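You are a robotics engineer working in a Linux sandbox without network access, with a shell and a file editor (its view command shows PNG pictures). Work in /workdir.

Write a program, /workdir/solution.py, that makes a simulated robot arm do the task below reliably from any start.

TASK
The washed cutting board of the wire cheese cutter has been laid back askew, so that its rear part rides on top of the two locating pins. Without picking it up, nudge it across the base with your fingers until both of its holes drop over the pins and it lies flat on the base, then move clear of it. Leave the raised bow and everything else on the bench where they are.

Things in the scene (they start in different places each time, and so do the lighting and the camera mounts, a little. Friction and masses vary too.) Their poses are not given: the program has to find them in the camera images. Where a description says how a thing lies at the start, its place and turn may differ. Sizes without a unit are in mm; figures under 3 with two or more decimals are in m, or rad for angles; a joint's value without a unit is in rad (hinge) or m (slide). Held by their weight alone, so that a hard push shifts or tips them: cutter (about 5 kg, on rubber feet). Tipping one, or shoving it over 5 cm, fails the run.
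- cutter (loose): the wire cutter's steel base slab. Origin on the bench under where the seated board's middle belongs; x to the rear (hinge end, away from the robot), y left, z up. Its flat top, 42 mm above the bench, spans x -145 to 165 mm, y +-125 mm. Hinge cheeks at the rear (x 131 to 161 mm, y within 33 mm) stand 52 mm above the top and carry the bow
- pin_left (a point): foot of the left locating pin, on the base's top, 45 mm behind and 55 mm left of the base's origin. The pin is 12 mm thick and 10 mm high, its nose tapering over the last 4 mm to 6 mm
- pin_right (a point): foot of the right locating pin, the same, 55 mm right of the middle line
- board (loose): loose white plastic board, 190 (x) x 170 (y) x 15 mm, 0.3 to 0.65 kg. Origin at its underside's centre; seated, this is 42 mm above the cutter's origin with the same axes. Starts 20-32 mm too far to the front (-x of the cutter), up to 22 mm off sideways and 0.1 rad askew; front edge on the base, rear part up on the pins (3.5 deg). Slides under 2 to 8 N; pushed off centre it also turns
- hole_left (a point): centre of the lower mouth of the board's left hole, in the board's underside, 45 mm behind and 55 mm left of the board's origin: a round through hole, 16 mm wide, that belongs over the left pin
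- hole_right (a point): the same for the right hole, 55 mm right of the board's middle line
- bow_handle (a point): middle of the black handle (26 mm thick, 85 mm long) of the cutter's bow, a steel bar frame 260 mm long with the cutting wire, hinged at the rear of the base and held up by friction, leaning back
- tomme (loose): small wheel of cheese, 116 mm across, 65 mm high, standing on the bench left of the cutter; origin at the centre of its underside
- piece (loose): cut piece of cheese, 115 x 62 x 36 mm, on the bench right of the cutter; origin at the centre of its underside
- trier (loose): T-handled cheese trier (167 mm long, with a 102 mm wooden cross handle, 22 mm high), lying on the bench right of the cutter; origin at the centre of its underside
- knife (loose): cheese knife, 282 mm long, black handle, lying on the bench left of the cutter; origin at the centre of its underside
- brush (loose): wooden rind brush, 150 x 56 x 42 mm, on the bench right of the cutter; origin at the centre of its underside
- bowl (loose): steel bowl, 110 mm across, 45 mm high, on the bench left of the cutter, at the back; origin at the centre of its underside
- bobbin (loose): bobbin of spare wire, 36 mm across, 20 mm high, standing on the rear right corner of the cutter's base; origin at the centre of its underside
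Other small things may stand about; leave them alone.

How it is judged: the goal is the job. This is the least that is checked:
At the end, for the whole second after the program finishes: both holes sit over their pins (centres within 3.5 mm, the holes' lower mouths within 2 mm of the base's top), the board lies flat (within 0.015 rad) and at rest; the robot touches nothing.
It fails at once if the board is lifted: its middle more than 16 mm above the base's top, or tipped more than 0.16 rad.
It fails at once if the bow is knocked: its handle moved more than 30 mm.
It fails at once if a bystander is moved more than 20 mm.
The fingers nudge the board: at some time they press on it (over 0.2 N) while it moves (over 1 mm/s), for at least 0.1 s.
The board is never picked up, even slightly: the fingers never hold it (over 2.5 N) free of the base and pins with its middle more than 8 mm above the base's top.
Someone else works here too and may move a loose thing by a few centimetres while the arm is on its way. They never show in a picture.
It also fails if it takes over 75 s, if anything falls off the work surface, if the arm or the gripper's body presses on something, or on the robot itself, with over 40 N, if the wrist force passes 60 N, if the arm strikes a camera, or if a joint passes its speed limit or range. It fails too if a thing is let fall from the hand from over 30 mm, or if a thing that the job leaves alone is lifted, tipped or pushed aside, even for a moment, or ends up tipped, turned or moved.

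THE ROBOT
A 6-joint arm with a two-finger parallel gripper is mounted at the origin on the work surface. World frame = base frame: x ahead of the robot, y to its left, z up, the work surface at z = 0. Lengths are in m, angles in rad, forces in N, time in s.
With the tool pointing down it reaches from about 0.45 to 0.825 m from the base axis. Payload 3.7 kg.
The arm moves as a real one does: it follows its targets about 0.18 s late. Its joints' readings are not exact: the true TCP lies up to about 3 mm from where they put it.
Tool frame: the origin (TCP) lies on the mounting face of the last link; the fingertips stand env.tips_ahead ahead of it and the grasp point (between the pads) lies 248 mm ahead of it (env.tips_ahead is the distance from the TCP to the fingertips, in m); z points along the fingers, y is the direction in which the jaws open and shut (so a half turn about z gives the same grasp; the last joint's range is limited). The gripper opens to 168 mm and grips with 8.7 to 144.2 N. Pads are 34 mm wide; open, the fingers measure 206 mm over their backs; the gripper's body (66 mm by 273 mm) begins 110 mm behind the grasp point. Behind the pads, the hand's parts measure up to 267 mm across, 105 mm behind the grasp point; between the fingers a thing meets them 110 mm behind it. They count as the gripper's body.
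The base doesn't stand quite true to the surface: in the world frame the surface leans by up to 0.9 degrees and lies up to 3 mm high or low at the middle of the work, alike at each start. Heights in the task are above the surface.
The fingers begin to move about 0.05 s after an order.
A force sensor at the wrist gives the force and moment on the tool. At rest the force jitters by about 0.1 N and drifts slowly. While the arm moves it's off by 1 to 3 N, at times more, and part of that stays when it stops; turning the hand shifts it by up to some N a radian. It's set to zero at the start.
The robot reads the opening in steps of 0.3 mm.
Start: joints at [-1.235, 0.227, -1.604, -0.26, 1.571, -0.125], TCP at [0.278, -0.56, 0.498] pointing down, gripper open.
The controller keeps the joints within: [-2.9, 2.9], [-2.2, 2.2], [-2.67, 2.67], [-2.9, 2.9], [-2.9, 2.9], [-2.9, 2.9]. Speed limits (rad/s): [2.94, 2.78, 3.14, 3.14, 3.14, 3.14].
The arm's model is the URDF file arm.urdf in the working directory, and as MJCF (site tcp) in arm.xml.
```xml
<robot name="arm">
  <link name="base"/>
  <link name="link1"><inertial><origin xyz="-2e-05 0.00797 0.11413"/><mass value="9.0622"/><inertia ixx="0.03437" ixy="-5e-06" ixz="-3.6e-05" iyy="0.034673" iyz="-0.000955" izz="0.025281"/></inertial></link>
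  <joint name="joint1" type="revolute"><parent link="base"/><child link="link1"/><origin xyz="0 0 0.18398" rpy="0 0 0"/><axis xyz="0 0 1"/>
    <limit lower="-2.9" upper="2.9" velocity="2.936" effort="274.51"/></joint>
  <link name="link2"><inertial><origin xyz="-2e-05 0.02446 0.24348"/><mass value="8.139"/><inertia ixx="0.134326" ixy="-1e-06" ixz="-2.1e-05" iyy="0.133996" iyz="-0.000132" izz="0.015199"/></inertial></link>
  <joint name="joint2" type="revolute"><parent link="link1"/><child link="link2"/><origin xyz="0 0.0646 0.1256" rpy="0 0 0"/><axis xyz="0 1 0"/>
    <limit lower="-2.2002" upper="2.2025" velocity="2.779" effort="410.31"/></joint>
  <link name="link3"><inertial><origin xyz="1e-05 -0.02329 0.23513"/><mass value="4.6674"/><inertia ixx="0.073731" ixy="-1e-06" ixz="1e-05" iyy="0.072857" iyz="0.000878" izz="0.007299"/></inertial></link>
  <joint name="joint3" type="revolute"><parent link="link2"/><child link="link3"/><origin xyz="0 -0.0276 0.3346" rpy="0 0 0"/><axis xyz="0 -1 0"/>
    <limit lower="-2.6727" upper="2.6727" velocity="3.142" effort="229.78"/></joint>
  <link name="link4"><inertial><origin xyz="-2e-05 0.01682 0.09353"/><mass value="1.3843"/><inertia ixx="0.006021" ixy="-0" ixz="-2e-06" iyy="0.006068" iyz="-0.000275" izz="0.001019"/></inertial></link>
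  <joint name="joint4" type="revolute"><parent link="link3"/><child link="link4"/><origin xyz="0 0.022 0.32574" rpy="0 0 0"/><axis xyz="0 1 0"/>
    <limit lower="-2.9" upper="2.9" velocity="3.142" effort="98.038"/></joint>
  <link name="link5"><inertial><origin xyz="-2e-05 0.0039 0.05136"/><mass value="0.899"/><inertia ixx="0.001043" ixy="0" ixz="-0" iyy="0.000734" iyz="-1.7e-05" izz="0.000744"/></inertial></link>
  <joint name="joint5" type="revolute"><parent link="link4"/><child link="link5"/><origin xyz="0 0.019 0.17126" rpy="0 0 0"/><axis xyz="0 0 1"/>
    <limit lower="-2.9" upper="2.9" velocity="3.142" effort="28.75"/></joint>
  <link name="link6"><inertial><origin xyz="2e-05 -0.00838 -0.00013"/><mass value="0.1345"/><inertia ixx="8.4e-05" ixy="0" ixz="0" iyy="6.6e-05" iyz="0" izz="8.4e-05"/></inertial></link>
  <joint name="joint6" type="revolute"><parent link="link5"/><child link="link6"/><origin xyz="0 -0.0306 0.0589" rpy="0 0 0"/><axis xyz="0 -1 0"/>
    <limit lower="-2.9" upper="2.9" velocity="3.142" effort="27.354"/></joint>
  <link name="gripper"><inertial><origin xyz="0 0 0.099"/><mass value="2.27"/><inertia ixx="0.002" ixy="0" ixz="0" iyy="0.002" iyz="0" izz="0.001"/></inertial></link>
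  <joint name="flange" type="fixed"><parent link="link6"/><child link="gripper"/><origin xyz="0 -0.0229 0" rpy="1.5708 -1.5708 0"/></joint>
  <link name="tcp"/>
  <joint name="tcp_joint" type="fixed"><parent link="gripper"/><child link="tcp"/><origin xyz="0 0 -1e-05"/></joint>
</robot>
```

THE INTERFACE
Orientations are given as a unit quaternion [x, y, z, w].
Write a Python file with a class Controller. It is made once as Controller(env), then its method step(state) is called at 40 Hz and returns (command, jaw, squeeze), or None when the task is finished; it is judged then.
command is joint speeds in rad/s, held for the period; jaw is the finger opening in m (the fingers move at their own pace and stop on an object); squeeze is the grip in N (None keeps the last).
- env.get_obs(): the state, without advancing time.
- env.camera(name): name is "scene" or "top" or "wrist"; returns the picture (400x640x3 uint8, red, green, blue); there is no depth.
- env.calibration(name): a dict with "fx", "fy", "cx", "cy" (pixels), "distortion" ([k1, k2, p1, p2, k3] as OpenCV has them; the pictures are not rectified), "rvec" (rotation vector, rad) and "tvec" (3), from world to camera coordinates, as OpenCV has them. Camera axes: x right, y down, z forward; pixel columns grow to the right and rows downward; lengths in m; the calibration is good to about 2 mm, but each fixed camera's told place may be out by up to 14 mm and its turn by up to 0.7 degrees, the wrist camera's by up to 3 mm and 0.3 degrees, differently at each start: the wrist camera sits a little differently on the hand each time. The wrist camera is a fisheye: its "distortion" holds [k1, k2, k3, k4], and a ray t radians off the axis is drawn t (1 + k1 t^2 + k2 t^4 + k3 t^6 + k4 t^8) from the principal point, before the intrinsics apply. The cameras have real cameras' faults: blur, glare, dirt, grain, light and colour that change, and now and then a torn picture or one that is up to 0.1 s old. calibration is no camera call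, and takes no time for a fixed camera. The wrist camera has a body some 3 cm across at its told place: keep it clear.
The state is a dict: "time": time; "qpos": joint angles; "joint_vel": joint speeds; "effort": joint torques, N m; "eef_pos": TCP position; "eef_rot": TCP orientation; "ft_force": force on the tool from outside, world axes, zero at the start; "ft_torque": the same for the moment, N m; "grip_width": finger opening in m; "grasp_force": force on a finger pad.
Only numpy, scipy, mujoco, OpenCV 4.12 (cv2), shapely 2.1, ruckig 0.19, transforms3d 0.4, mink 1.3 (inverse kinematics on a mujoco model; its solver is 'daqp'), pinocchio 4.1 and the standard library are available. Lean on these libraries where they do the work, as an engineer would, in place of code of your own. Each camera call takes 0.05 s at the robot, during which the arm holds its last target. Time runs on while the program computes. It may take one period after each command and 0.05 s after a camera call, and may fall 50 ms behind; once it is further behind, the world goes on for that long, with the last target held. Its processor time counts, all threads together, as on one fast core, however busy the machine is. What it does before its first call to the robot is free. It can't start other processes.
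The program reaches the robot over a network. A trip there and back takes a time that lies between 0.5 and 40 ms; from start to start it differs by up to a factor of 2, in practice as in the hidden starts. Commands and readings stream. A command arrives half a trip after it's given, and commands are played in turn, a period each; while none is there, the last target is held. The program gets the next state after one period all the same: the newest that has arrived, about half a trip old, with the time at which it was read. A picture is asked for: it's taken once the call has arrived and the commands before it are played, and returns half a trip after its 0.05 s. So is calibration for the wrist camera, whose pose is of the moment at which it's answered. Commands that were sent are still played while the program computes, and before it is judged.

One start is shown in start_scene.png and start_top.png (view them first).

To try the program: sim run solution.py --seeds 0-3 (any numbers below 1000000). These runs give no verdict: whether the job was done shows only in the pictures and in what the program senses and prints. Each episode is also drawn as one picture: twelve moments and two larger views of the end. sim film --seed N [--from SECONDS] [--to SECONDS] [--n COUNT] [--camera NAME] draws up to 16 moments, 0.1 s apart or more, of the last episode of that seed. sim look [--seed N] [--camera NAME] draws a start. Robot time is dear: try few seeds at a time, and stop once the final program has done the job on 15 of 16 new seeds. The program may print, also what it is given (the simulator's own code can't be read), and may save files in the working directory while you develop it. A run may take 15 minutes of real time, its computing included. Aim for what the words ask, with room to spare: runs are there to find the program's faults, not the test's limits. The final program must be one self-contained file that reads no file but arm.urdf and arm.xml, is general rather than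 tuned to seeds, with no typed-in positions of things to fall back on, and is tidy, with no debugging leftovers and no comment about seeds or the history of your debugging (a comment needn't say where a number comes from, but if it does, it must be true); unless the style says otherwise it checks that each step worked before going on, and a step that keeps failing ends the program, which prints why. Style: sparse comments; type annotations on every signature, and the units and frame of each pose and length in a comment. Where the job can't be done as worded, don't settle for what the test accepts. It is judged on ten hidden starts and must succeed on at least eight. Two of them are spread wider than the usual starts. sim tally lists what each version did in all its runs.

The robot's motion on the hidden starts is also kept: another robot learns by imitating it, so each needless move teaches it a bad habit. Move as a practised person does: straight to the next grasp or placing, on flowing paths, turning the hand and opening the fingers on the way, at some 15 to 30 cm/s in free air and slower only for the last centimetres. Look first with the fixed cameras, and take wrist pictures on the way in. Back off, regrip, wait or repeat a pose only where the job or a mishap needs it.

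View /workdir/start_scene.png

View /workdir/start_top.png

```bash
cd /workdir; ls -la; cat arm.xml; sim --help; sim run --help; sim look --help; sim film --help; nproc
```

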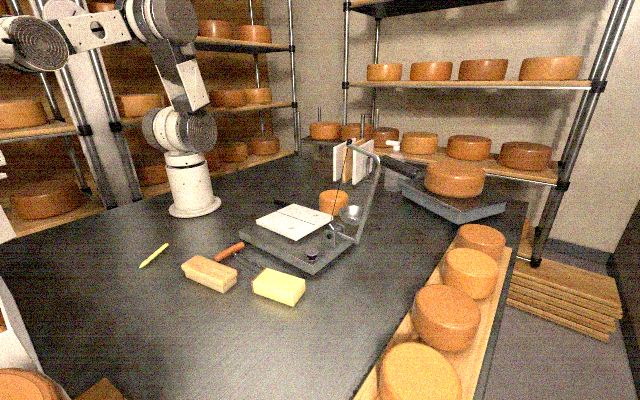

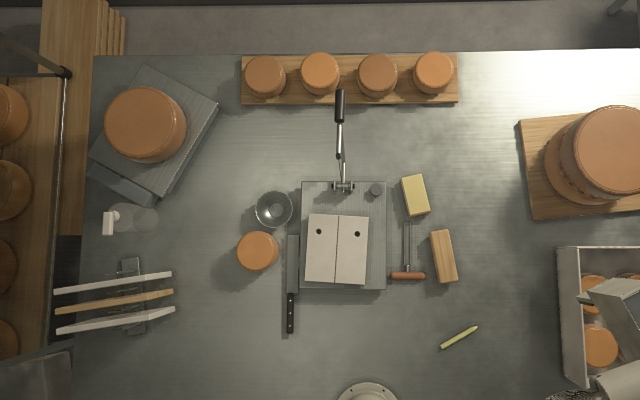

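```text
total 908
drwxr-xr-x  3 agent agent   4096 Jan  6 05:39 .
drwxr-xr-x 23 root  root    4096 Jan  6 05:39 ..
-rw-r--r--  1 agent agent   3054 Jan  1  1970 arm.urdf
-rw-r--r--  1 agent agent   2088 Jan  1  1970 arm.xml
drwxr-xr-x  2 agent agent   4096 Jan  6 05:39 pics
-rw-r--r--  1 agent agent 614900 Jan  1  1970 start_scene.png
-rw-r--r--  1 agent agent 287726 Jan  1  1970 start_top.png
<mujoco model="arm">
  <compiler angle="radian" eulerseq="XYZ"/>
  <worldbody>
    <body name="link1" pos="0 0 0.18398" euler="0 0 0">
      <joint name="joint1" axis="0 0 1" range="-2.9 2.9" armature="11.4"/>
      <inertial pos="-2e-05 0.00797 0.11413" mass="9.0622" fullinertia="0.03437 0.034673 0.025281 -5e-06 -3.6e-05 -0.000955"/>
      <body name="link2" pos="0 0.0646 0.1256" euler="0 0 0">
        <joint name="joint2" axis="0 1 0" range="-2.2002 2.2025" armature="19.7"/>
        <inertial pos="-2e-05 0.02446 0.24348" mass="8.139" fullinertia="0.134326 0.133996 0.015199 -1e-06 -2.1e-05 -0.000132"/>
        <body name="link3" pos="0 -0.0276 0.3346" euler="0 0 0">
          <joint name="joint3" axis="0 -1 0" range="-2.6727 2.6727" armature="4.2"/>
          <inertial pos="1e-05 -0.02329 0.23513" mass="4.6674" fullinertia="0.073731 0.072857 0.007299 -1e-06 1e-05 0.000878"/>
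          <body name="link4" pos="0 0.022 0.32574" euler="0 0 0">
            <joint name="joint4" axis="0 1 0" range="-2.9 2.9" armature="0.714"/>
            <inertial pos="-2e-05 0.01682 0.09353" mass="1.3843" fullinertia="0.006021 0.006068 0.001019 -0 -2e-06 -0.000275"/>
            <body name="link5" pos="0 0.019 0.17126" euler="0 0 0">
              <joint name="joint5" axis="0 0 1" range="-2.9 2.9" armature="0.157"/>
              <inertial pos="-2e-05 0.0039 0.05136" mass="0.899" fullinertia="0.001043 0.000734 0.000744 0 -0 -1.7e-05"/>
              <body name="link6" pos="0 -0.0306 0.0589" euler="0 0 0">
                <joint name="joint6" axis="0 -1 0" range="-2.9 2.9" armature="0.141"/>
                <inertial pos="2e-05 -0.00838 -0.00013" mass="0.1345" fullinertia="8.4e-05 6.6e-05 8.4e-05 0 0 0"/>
                <body name="gripper" pos="0 -0.0229 0" euler="1.5708 -1.5708 0">
                  <inertial pos="0 0 0.099" mass="2.27" diaginertia="0.002 0.002 0.001"/>
                  <site name="tcp" pos="0 0 -1e-05"/>
                </body>
              </body>
            </body>
          </body>
        </body>
      </body>
    </body>
  </worldbody>
</mujoco>usage: sim [-h] {run,look,film,tally} ...

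positional arguments:
  {run,look,film,tally}

options:
  -h, --help            show this help message and exit
usage: sim run [-h] [--seeds SEEDS] [--film] program

positional arguments:
  program

options:
  -h, --help     show this help message and exit
  --seeds SEEDS
  --film
usage: sim look [-h] [--seed SEED] [--camera CAMERA]

options:
  -h, --help       show this help message and exit
  --seed SEED
  --camera CAMERA
usage: sim film [-h] [--seed SEED] [--from START] [--to STOP] [--n N]
                [--camera CAMERA]

options:
  -h, --help       show this help message and exit
  --seed SEED
  --from START
  --to STOP
  --n N
  --camera CAMERA
4
```

```bash
cd /workdir; mkdir -p d; cat > probe0.py <<'E'
import numpy as np, pickle, time, cv2
class Controller:
    def __init__(s, env):
        s.env=env
        print(env.tips_ahead, [a for a in dir(env) if not a.startswith('_')])
        o=env.get_obs(); print(o)
        D={'obs':o}
        for n in ('scene','top','wrist'):
            c=env.calibration(n); print(n,c)
            R=cv2.Rodrigues(np.array(c['rvec']))[0]; print(-R.T@np.array(c['tvec']), R.T)
            D[n]=(c,[env.camera(n) for i in range(3)])
        pickle.dump(D,open('d/p0_%d.pkl'%(time.time()*1000),'wb'))
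    def step(s,st): return None
E
sim run probe0.py --seeds 0; sim look --seed 0 --camera wrist; ls d pics
```

```text
seed 0: ran (1.76 s)
  peaks (forces smoothed over 0.04 s; joint_speed as a share of its limit): {'wrist_N': 0.02, 'joint_speed': 0.0}
  printed:
    0.2599 ['MotionError', 'calibration', 'camera', 'get_obs', 'tips_ahead']
    {'time': 0.0, 'qpos': array([-1.23511934,  0.22722492, -1.60493102, -0.25952568,  1.57079754,
           -0.12513574]), 'joint_vel': array([ 4.38201042e-04, -3.65969623e-04, -1.03537879e-03, -6.20155706e-04,
           -8.26064612e-04,  3.47607781e-05]), 'effort': array([ 4.62838337e-01, -4.47367115e+01,  3.35883451e+01, -8.79119406e+00,
            9.58741672e-03,  1.78898346e-02]), 'eef_pos': array([ 0.27791818, -0.55981204,  0.49749786]), 'eef_rot': array([ 8.49904405e-01, -5.26936107e-01, -7.12553481e-04, -5.77144321e-04]), 'ft_force': array([0., 0., 0.]), 'ft_torque': array([-5.33934054e-05, -7.51262272e-04,  4.54446361e-04]), 'grasp_force': 0.0, 'grip_width': 0.168168}
    scene {'fx': 280.5925925925926, 'fy': 280.5925925925926, 'cx': 319.5, 'cy': 199.5, 'distortion': array([ 0.003 , -0.0001,  0.    ,  0.    ,  0.    ]), 'rvec': array([ 1.9142392 ,  0.64641249, -0.42687231]), 'tvec': array([-0.50897002,  0.02164181,  1.1477538 ])}
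    [ 1.03859634 -0.50961448  0.48833222] [[ 0.79253254  0.24583735 -0.55808258]
     [ 0.60979003 -0.32989712  0.72064139]
     [-0.00694926 -0.91144495 -0.41136337]]
    top {'fx': 489.2, 'fy': 489.2, 'cx': 350.7, 'cy': 183.2, 'distortion': array([0.0271, 0.    , 0.    , 0.    , 0.    ]), 'rvec': array([ 2.15913515, -2.18682818,  0.11466814]), 'tvec': array([0.01857692, 0.65669054, 1.38825442])}
    [0.51558055 0.01935031 1.44659607] [[-0.01300127 -0.99495911  0.0994351 ]
     [-0.99990213  0.01242278 -0.0064348 ]
     [ 0.0051671  -0.09950902 -0.99502324]]
    wrist {'fx': 246.508, 'fy': 246.572, 'cx': 308.144, 'cy': 213.012, 'distortion': array([-0.02361,  0.00321, -0.00162, -0.00013]), 'rvec': array([-0.6959182 ,  2.96599173,  0.42790877]), 'tvec': array([-0.00122183,  0.56294021,  0.64246984])}
    [ 0.31979785 -0.64683821  0.45716554] [[-8.95646591e-01 -4.26656268e-01 -1.25624891e-01]
     [-4.44766427e-01  8.59115835e-01  2.53185321e-01]
     [-9.67713912e-05  2.82638303e-01 -9.59226553e-01]]
1 run
picture: /workdir/pics/look_1.png
d:
p0_1799214583367.pkl

pics:
look_1.png
```

View /workdir/pics/look_1.png

```bash
cd /workdir; for s in 1 2 3 4 5 6 7 8 9 10 11 12; do sim look --seed $s --camera top; done; python -c "
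import cv2,numpy as np
ims=[cv2.imread('pics/look_%d.png'%i) for i in range(2,14)]
print(ims[0].shape)
ims=[cv2.resize(i,(640,400))[60:360,200:500] for i in ims]
ims=[cv2.resize(i,None,fx=1.6,fy=1.6,interpolation=cv2.INTER_CUBIC) for i in ims]
cv2.imwrite('d/m.png',np.vstack([np.hstack(ims[i:i+4]) for i in (0,4,8)]))"; sim tally
```

View /workdir/d/m.png

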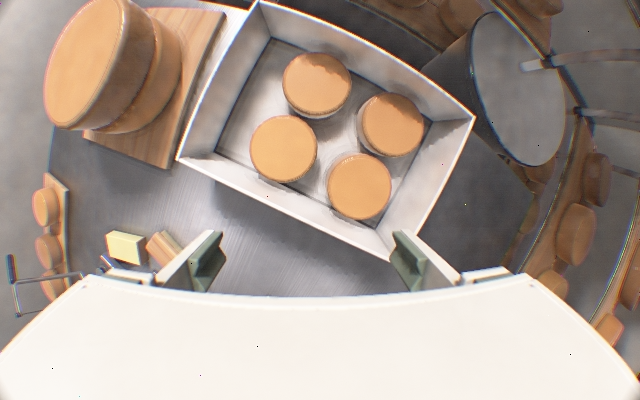

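```text
picture: /workdir/pics/look_2.png
picture: /workdir/pics/look_3.png
picture: /workdir/pics/look_4.png
picture: /workdir/pics/look_5.png
picture: /workdir/pics/look_6.png
picture: /workdir/pics/look_7.png
picture: /workdir/pics/look_8.png
picture: /workdir/pics/look_9.png
picture: /workdir/pics/look_10.png
picture: /workdir/pics/look_11.png
picture: /workdir/pics/look_12.png
picture: /workdir/pics/look_13.png
(400, 640, 3)
version 1, probe0.py: 1 runs, on seeds 0; peak wrist force 0 N, highest fall 0 mm, largest shift of a thing to be left alone 0 mm
The program as it stands hasn't run.
```

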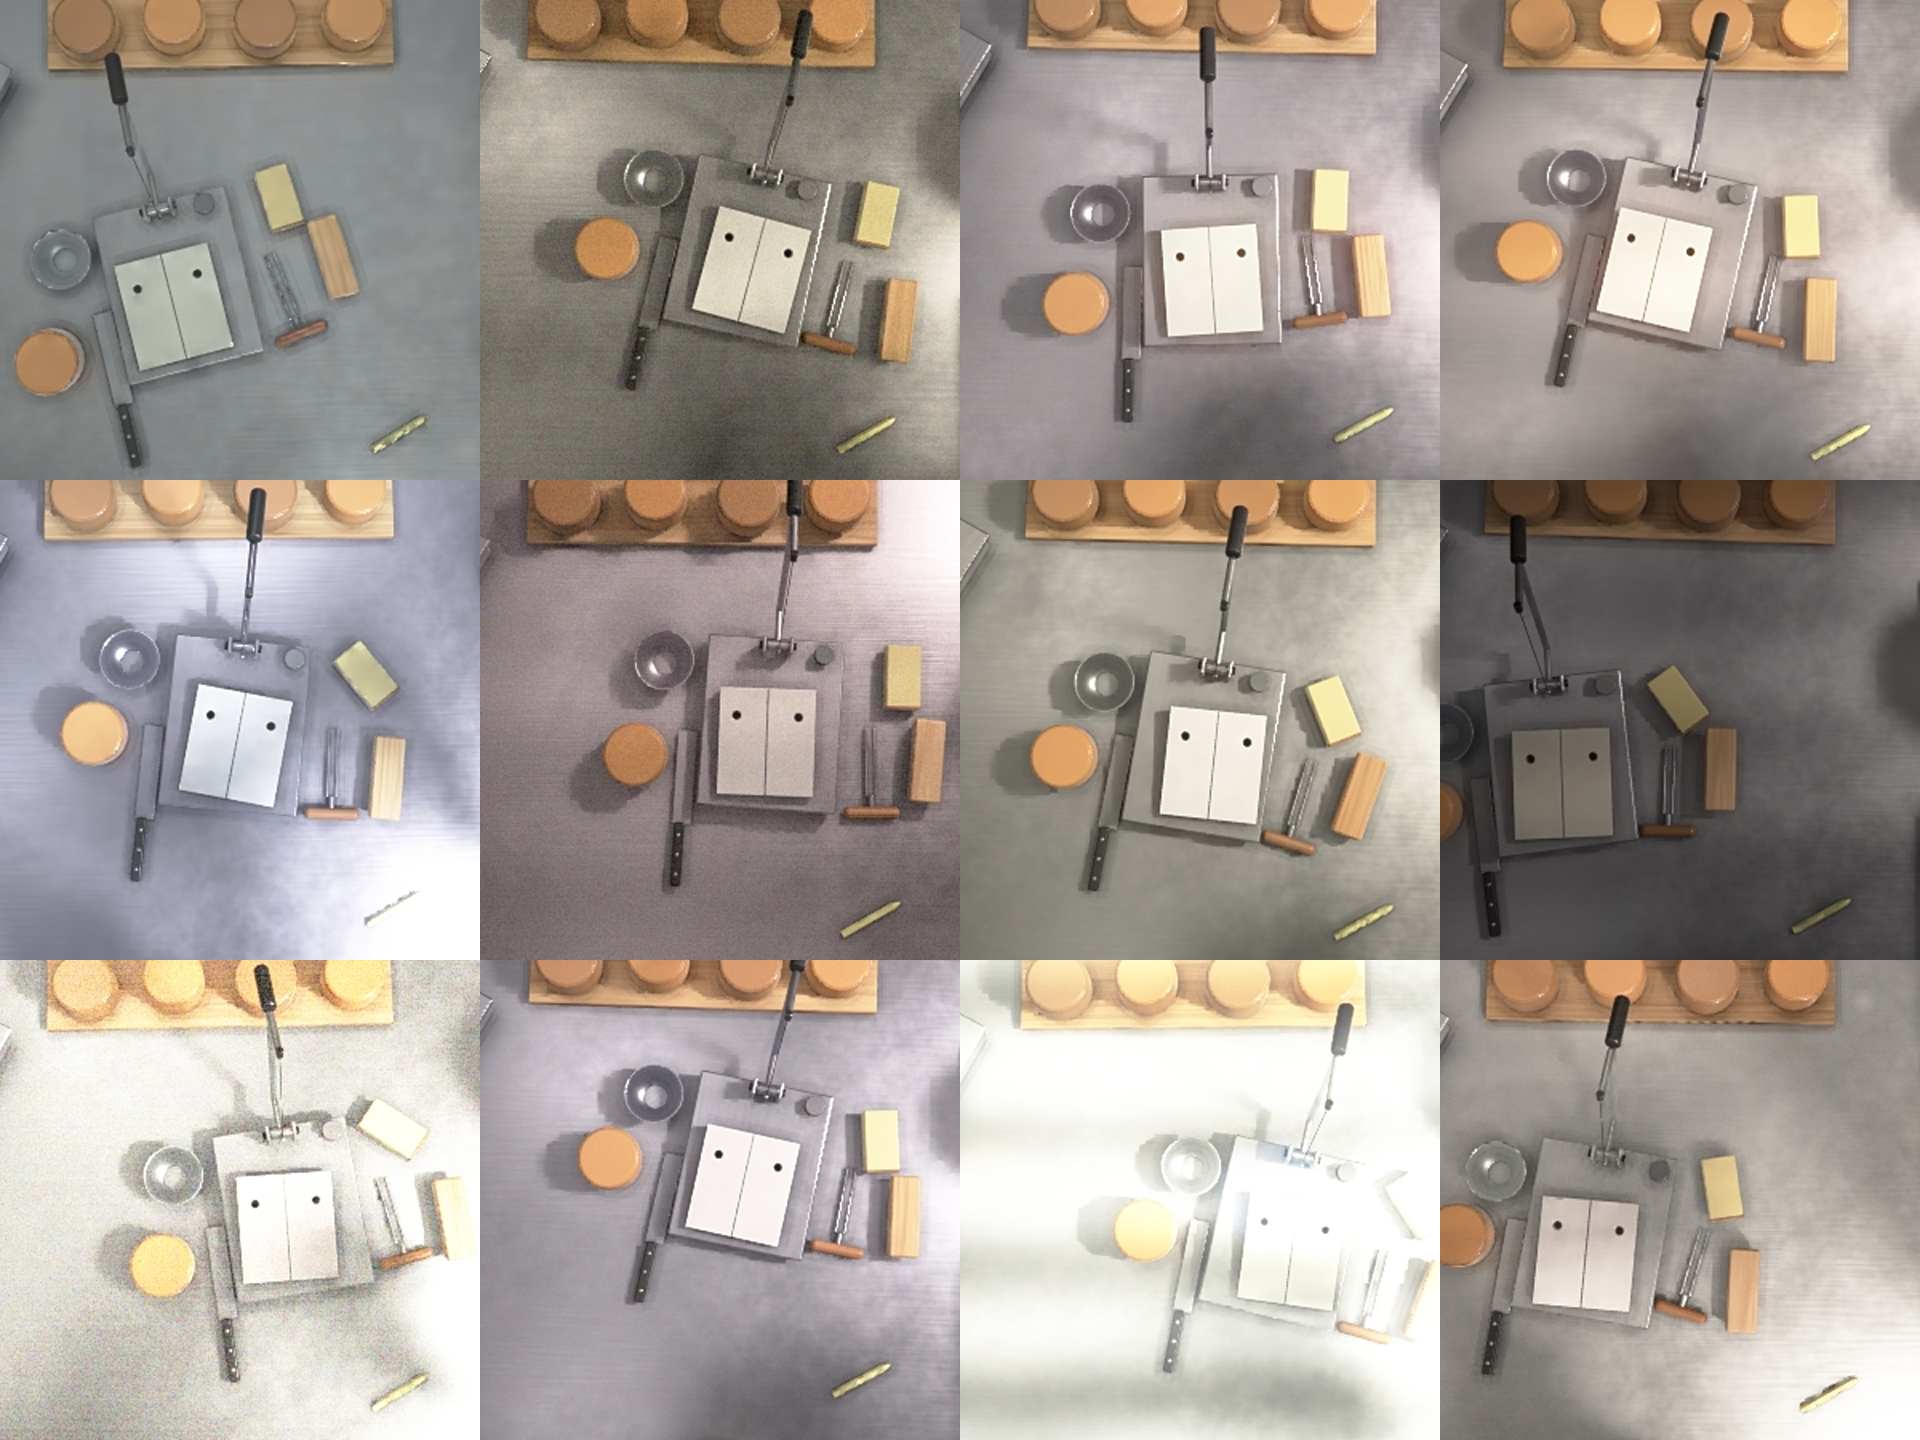

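```bash
cd /workdir; cat > common.py <<'E'
import numpy as np, cv2, mujoco
from scipy.spatial.transform import Rotation as Rot
cv2.setNumThreads(1)
class View:
    def __init__(s,img,c):
        s.img=img; s.gray=img.astype(np.float32).mean(2); s.c=c
        s.R=cv2.Rodrigues(np.asarray(c['rvec'],float))[0]; s.t=np.asarray(c['tvec'],float); s.eye=-s.R.T@s.t
    def project(s,P):
        p=P@s.R.T+s.t; k=s.c['distortion']; x,y,z=p[...,0],p[...,1],p[...,2]
        if len(k)==4:
            r=np.hypot(x,y)+1e-12; t=np.arctan2(r,z); t2=t*t
            g=t*(1+t2*(k[0]+t2*(k[1]+t2*(k[2]+t2*k[3]))))/r; u,v=x*g,y*g
        else:
            x,y=x/z,y/z; r2=x*x+y*y; g=1+r2*(k[0]+r2*(k[1]+r2*k[4])); u,v=x*g,y*g
        return np.stack([s.c['fx']*u+s.c['cx'],s.c['fy']*v+s.c['cy']],-1)
    def sample(s,P,im=None):
        return cv2.remap(s.gray if im is None else im,s.project(P).astype(np.float32),None,cv2.INTER_LINEAR,borderMode=cv2.BORDER_REPLICATE)
def band(a):
    return cv2.GaussianBlur(a,(0,0),0.8)-cv2.GaussianBlur(a,(0,0),2.5)
def template(yaw,cell):
    n=int(0.135/cell); g=(np.arange((2*n+1)*3)-(3*n+1))*cell/3
    X,Y=np.meshgrid(g,g,indexing='ij'); x=X*np.cos(yaw)+Y*np.sin(yaw); y=np.abs(-X*np.sin(yaw)+Y*np.cos(yaw))
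    t=((abs(x)<.095)&(y<.085)&(y>.001)).astype(np.float32); t[np.hypot(x-.045,y-.055)<.008]=-1
    return band(cv2.resize(t,(2*n+1,)*2,interpolation=cv2.INTER_AREA))
CELL=.004
YAWS=np.arange(-.8,.81,.04); T=[template(y,CELL) for y in YAWS]
def search(v,c,h):
    gx=np.arange(c[0]-h[0],c[0]+h[0],CELL/2);gy=np.arange(c[1]-h[1],c[1]+h[1],CELL/2)
    gx=gx[:len(gx)//2*2];gy=gy[:len(gy)//2*2]
    X,Y=np.meshgrid(gx,gy,indexing='ij'); a=v.sample(np.stack([X,Y,X*0+.063],-1))
    a=band(cv2.resize(a,None,fx=.5,fy=.5,interpolation=cv2.INTER_AREA)); a/=np.sqrt(cv2.GaussianBlur(a*a,(0,0),5))+2
    best=(-1,)
    for y,t in zip(YAWS,T):
        _,m,_,l=cv2.minMaxLoc(cv2.matchTemplate(a,t,cv2.TM_CCORR_NORMED)); n=len(t)//2
        if m>best[0]: best=(m,gx[0]+(l[1]+n+.25)*CELL,gy[0]+(l[0]+n+.25)*CELL,y)
    return best
M=mujoco.MjModel.from_xml_path('arm.xml'); D=mujoco.MjData(M)
def fk(q):
    D.qpos[:]=q; mujoco.mj_kinematics(M,D); mujoco.mj_comPos(M,D); return D.site_xpos[0].copy(),D.site_xmat[0].reshape(3,3).copy()
def ik(q,p,R,n=20):
    q=q.copy();J=np.zeros((6,6))
    for i in range(n):
        p0,R0=fk(q); mujoco.mj_jacSite(M,D,J[:3],J[3:],0)
        e=np.r_[p-p0,Rot.from_matrix(R@R0.T).as_rotvec()]; q+=np.clip(np.linalg.solve(J.T@J+1e-6*np.eye(6),J.T@e),-.3,.3)
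    return q
def hand(yaw,tilt):
    return Rot.from_euler('ZY',[yaw,tilt]).as_matrix()@np.diag([1.,-1,-1])
E
cat > t0.py <<'E'
from common import *
import pickle,glob,time
d=pickle.load(open(glob.glob('d/p0*')[0],'rb'))
print(fk(d['obs']['qpos']))
for i in range(2,14):
    im=cv2.imread('pics/look_%d.png'%i)[...,::-1]; t=time.time(); print(i-1,np.round(search(View(im,d['top'][0]),(.55,0),(.35,.45)),3),time.time()-t)
for x in (.3,.33,.36,.4,.44):
  for t in (0,.15,.26,.35):
    R=hand(0,t); print(x,t,ik(np.array([0,.2,-2,-.6,1.57,0]),np.array([x,0,.05])-R[:,2]*.26,R).round(2))
E
python t0.py
```

```text
(array([ 0.27791818, -0.55981204,  0.49749786]), array([[ 4.44672373e-01, -8.95693096e-01, -5.99678257e-04],
       [-8.95691448e-01, -4.44672715e-01,  1.73360869e-03],
       [-1.81944189e-03, -2.33761202e-04, -9.99998317e-01]]))
1 [0.687 0.465 0.131 0.24 ] 0.04965806007385254
2 [ 0.696  0.525 -0.041 -0.28 ] 0.022078275680541992
3 [ 0.731  0.509 -0.005  0.04 ] 0.02188277244567871
4 [ 0.707  0.529  0.059 -0.24 ] 0.022011518478393555
5 [ 0.771  0.533  0.023 -0.2  ] 0.021709918975830078
6 [ 0.685  0.541 -0.069 -0.04 ] 0.021819591522216797
7 [ 0.747  0.501 -0.009 -0.12 ] 0.022094011306762695
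8 [0.704 0.473 0.223 0.04 ] 0.02126145362854004
9 [ 0.638  0.529 -0.069  0.04 ] 0.021694421768188477
10 [ 0.691  0.605 -0.025 -0.24 ] 0.021960020065307617
11 [ 0.544  0.489 -0.145 -0.16 ] 0.022318601608276367
12 [ 0.724  0.489  0.179 -0.08 ] 0.02198171615600586
0.3 0 [-0.26 -0.51 -2.9  -0.82  1.57 -0.26]
0.3 0.15 [-0.23 -0.38 -2.72 -0.63  1.54 -0.22]
0.3 0.26 [-0.21 -0.27 -2.59 -0.49  1.52 -0.2 ]
0.3 0.35 [-0.19 -0.18 -2.48 -0.38  1.51 -0.18]
0.33 0 [-0.24 -0.29 -2.82 -0.96  1.57 -0.24]
0.33 0.15 [-0.21 -0.23 -2.64 -0.69  1.54 -0.21]
0.33 0.26 [-0.19 -0.15 -2.5  -0.52  1.52 -0.18]
0.33 0.35 [-0.18 -0.08 -2.39 -0.4   1.51 -0.17]
0.36 0 [-0.22 -0.15 -2.74 -1.02  1.57 -0.22]
0.36 0.15 [-0.19 -0.12 -2.55 -0.72  1.54 -0.19]
0.36 0.26 [-0.18 -0.05 -2.42 -0.54  1.53 -0.17]
0.36 0.35 [-0.17  0.02 -2.3  -0.4   1.51 -0.16]
0.4 0 [-0.2  -0.01 -2.62 -1.04  1.57 -0.2 ]
0.4 0.15 [-0.18  0.01 -2.44 -0.73  1.54 -0.17]
0.4 0.26 [-0.16  0.07 -2.29 -0.54  1.53 -0.16]
0.4 0.35 [-0.15  0.13 -2.18 -0.39  1.52 -0.15]
0.44 0 [-0.18  0.1  -2.5  -1.03  1.57 -0.18]
0.44 0.15 [-0.16  0.12 -2.31 -0.72  1.55 -0.16]
0.44 0.26 [-0.15  0.18 -2.17 -0.52  1.53 -0.15]
0.44 0.35 [-0.14  0.24 -2.04 -0.36  1.52 -0.13]
```

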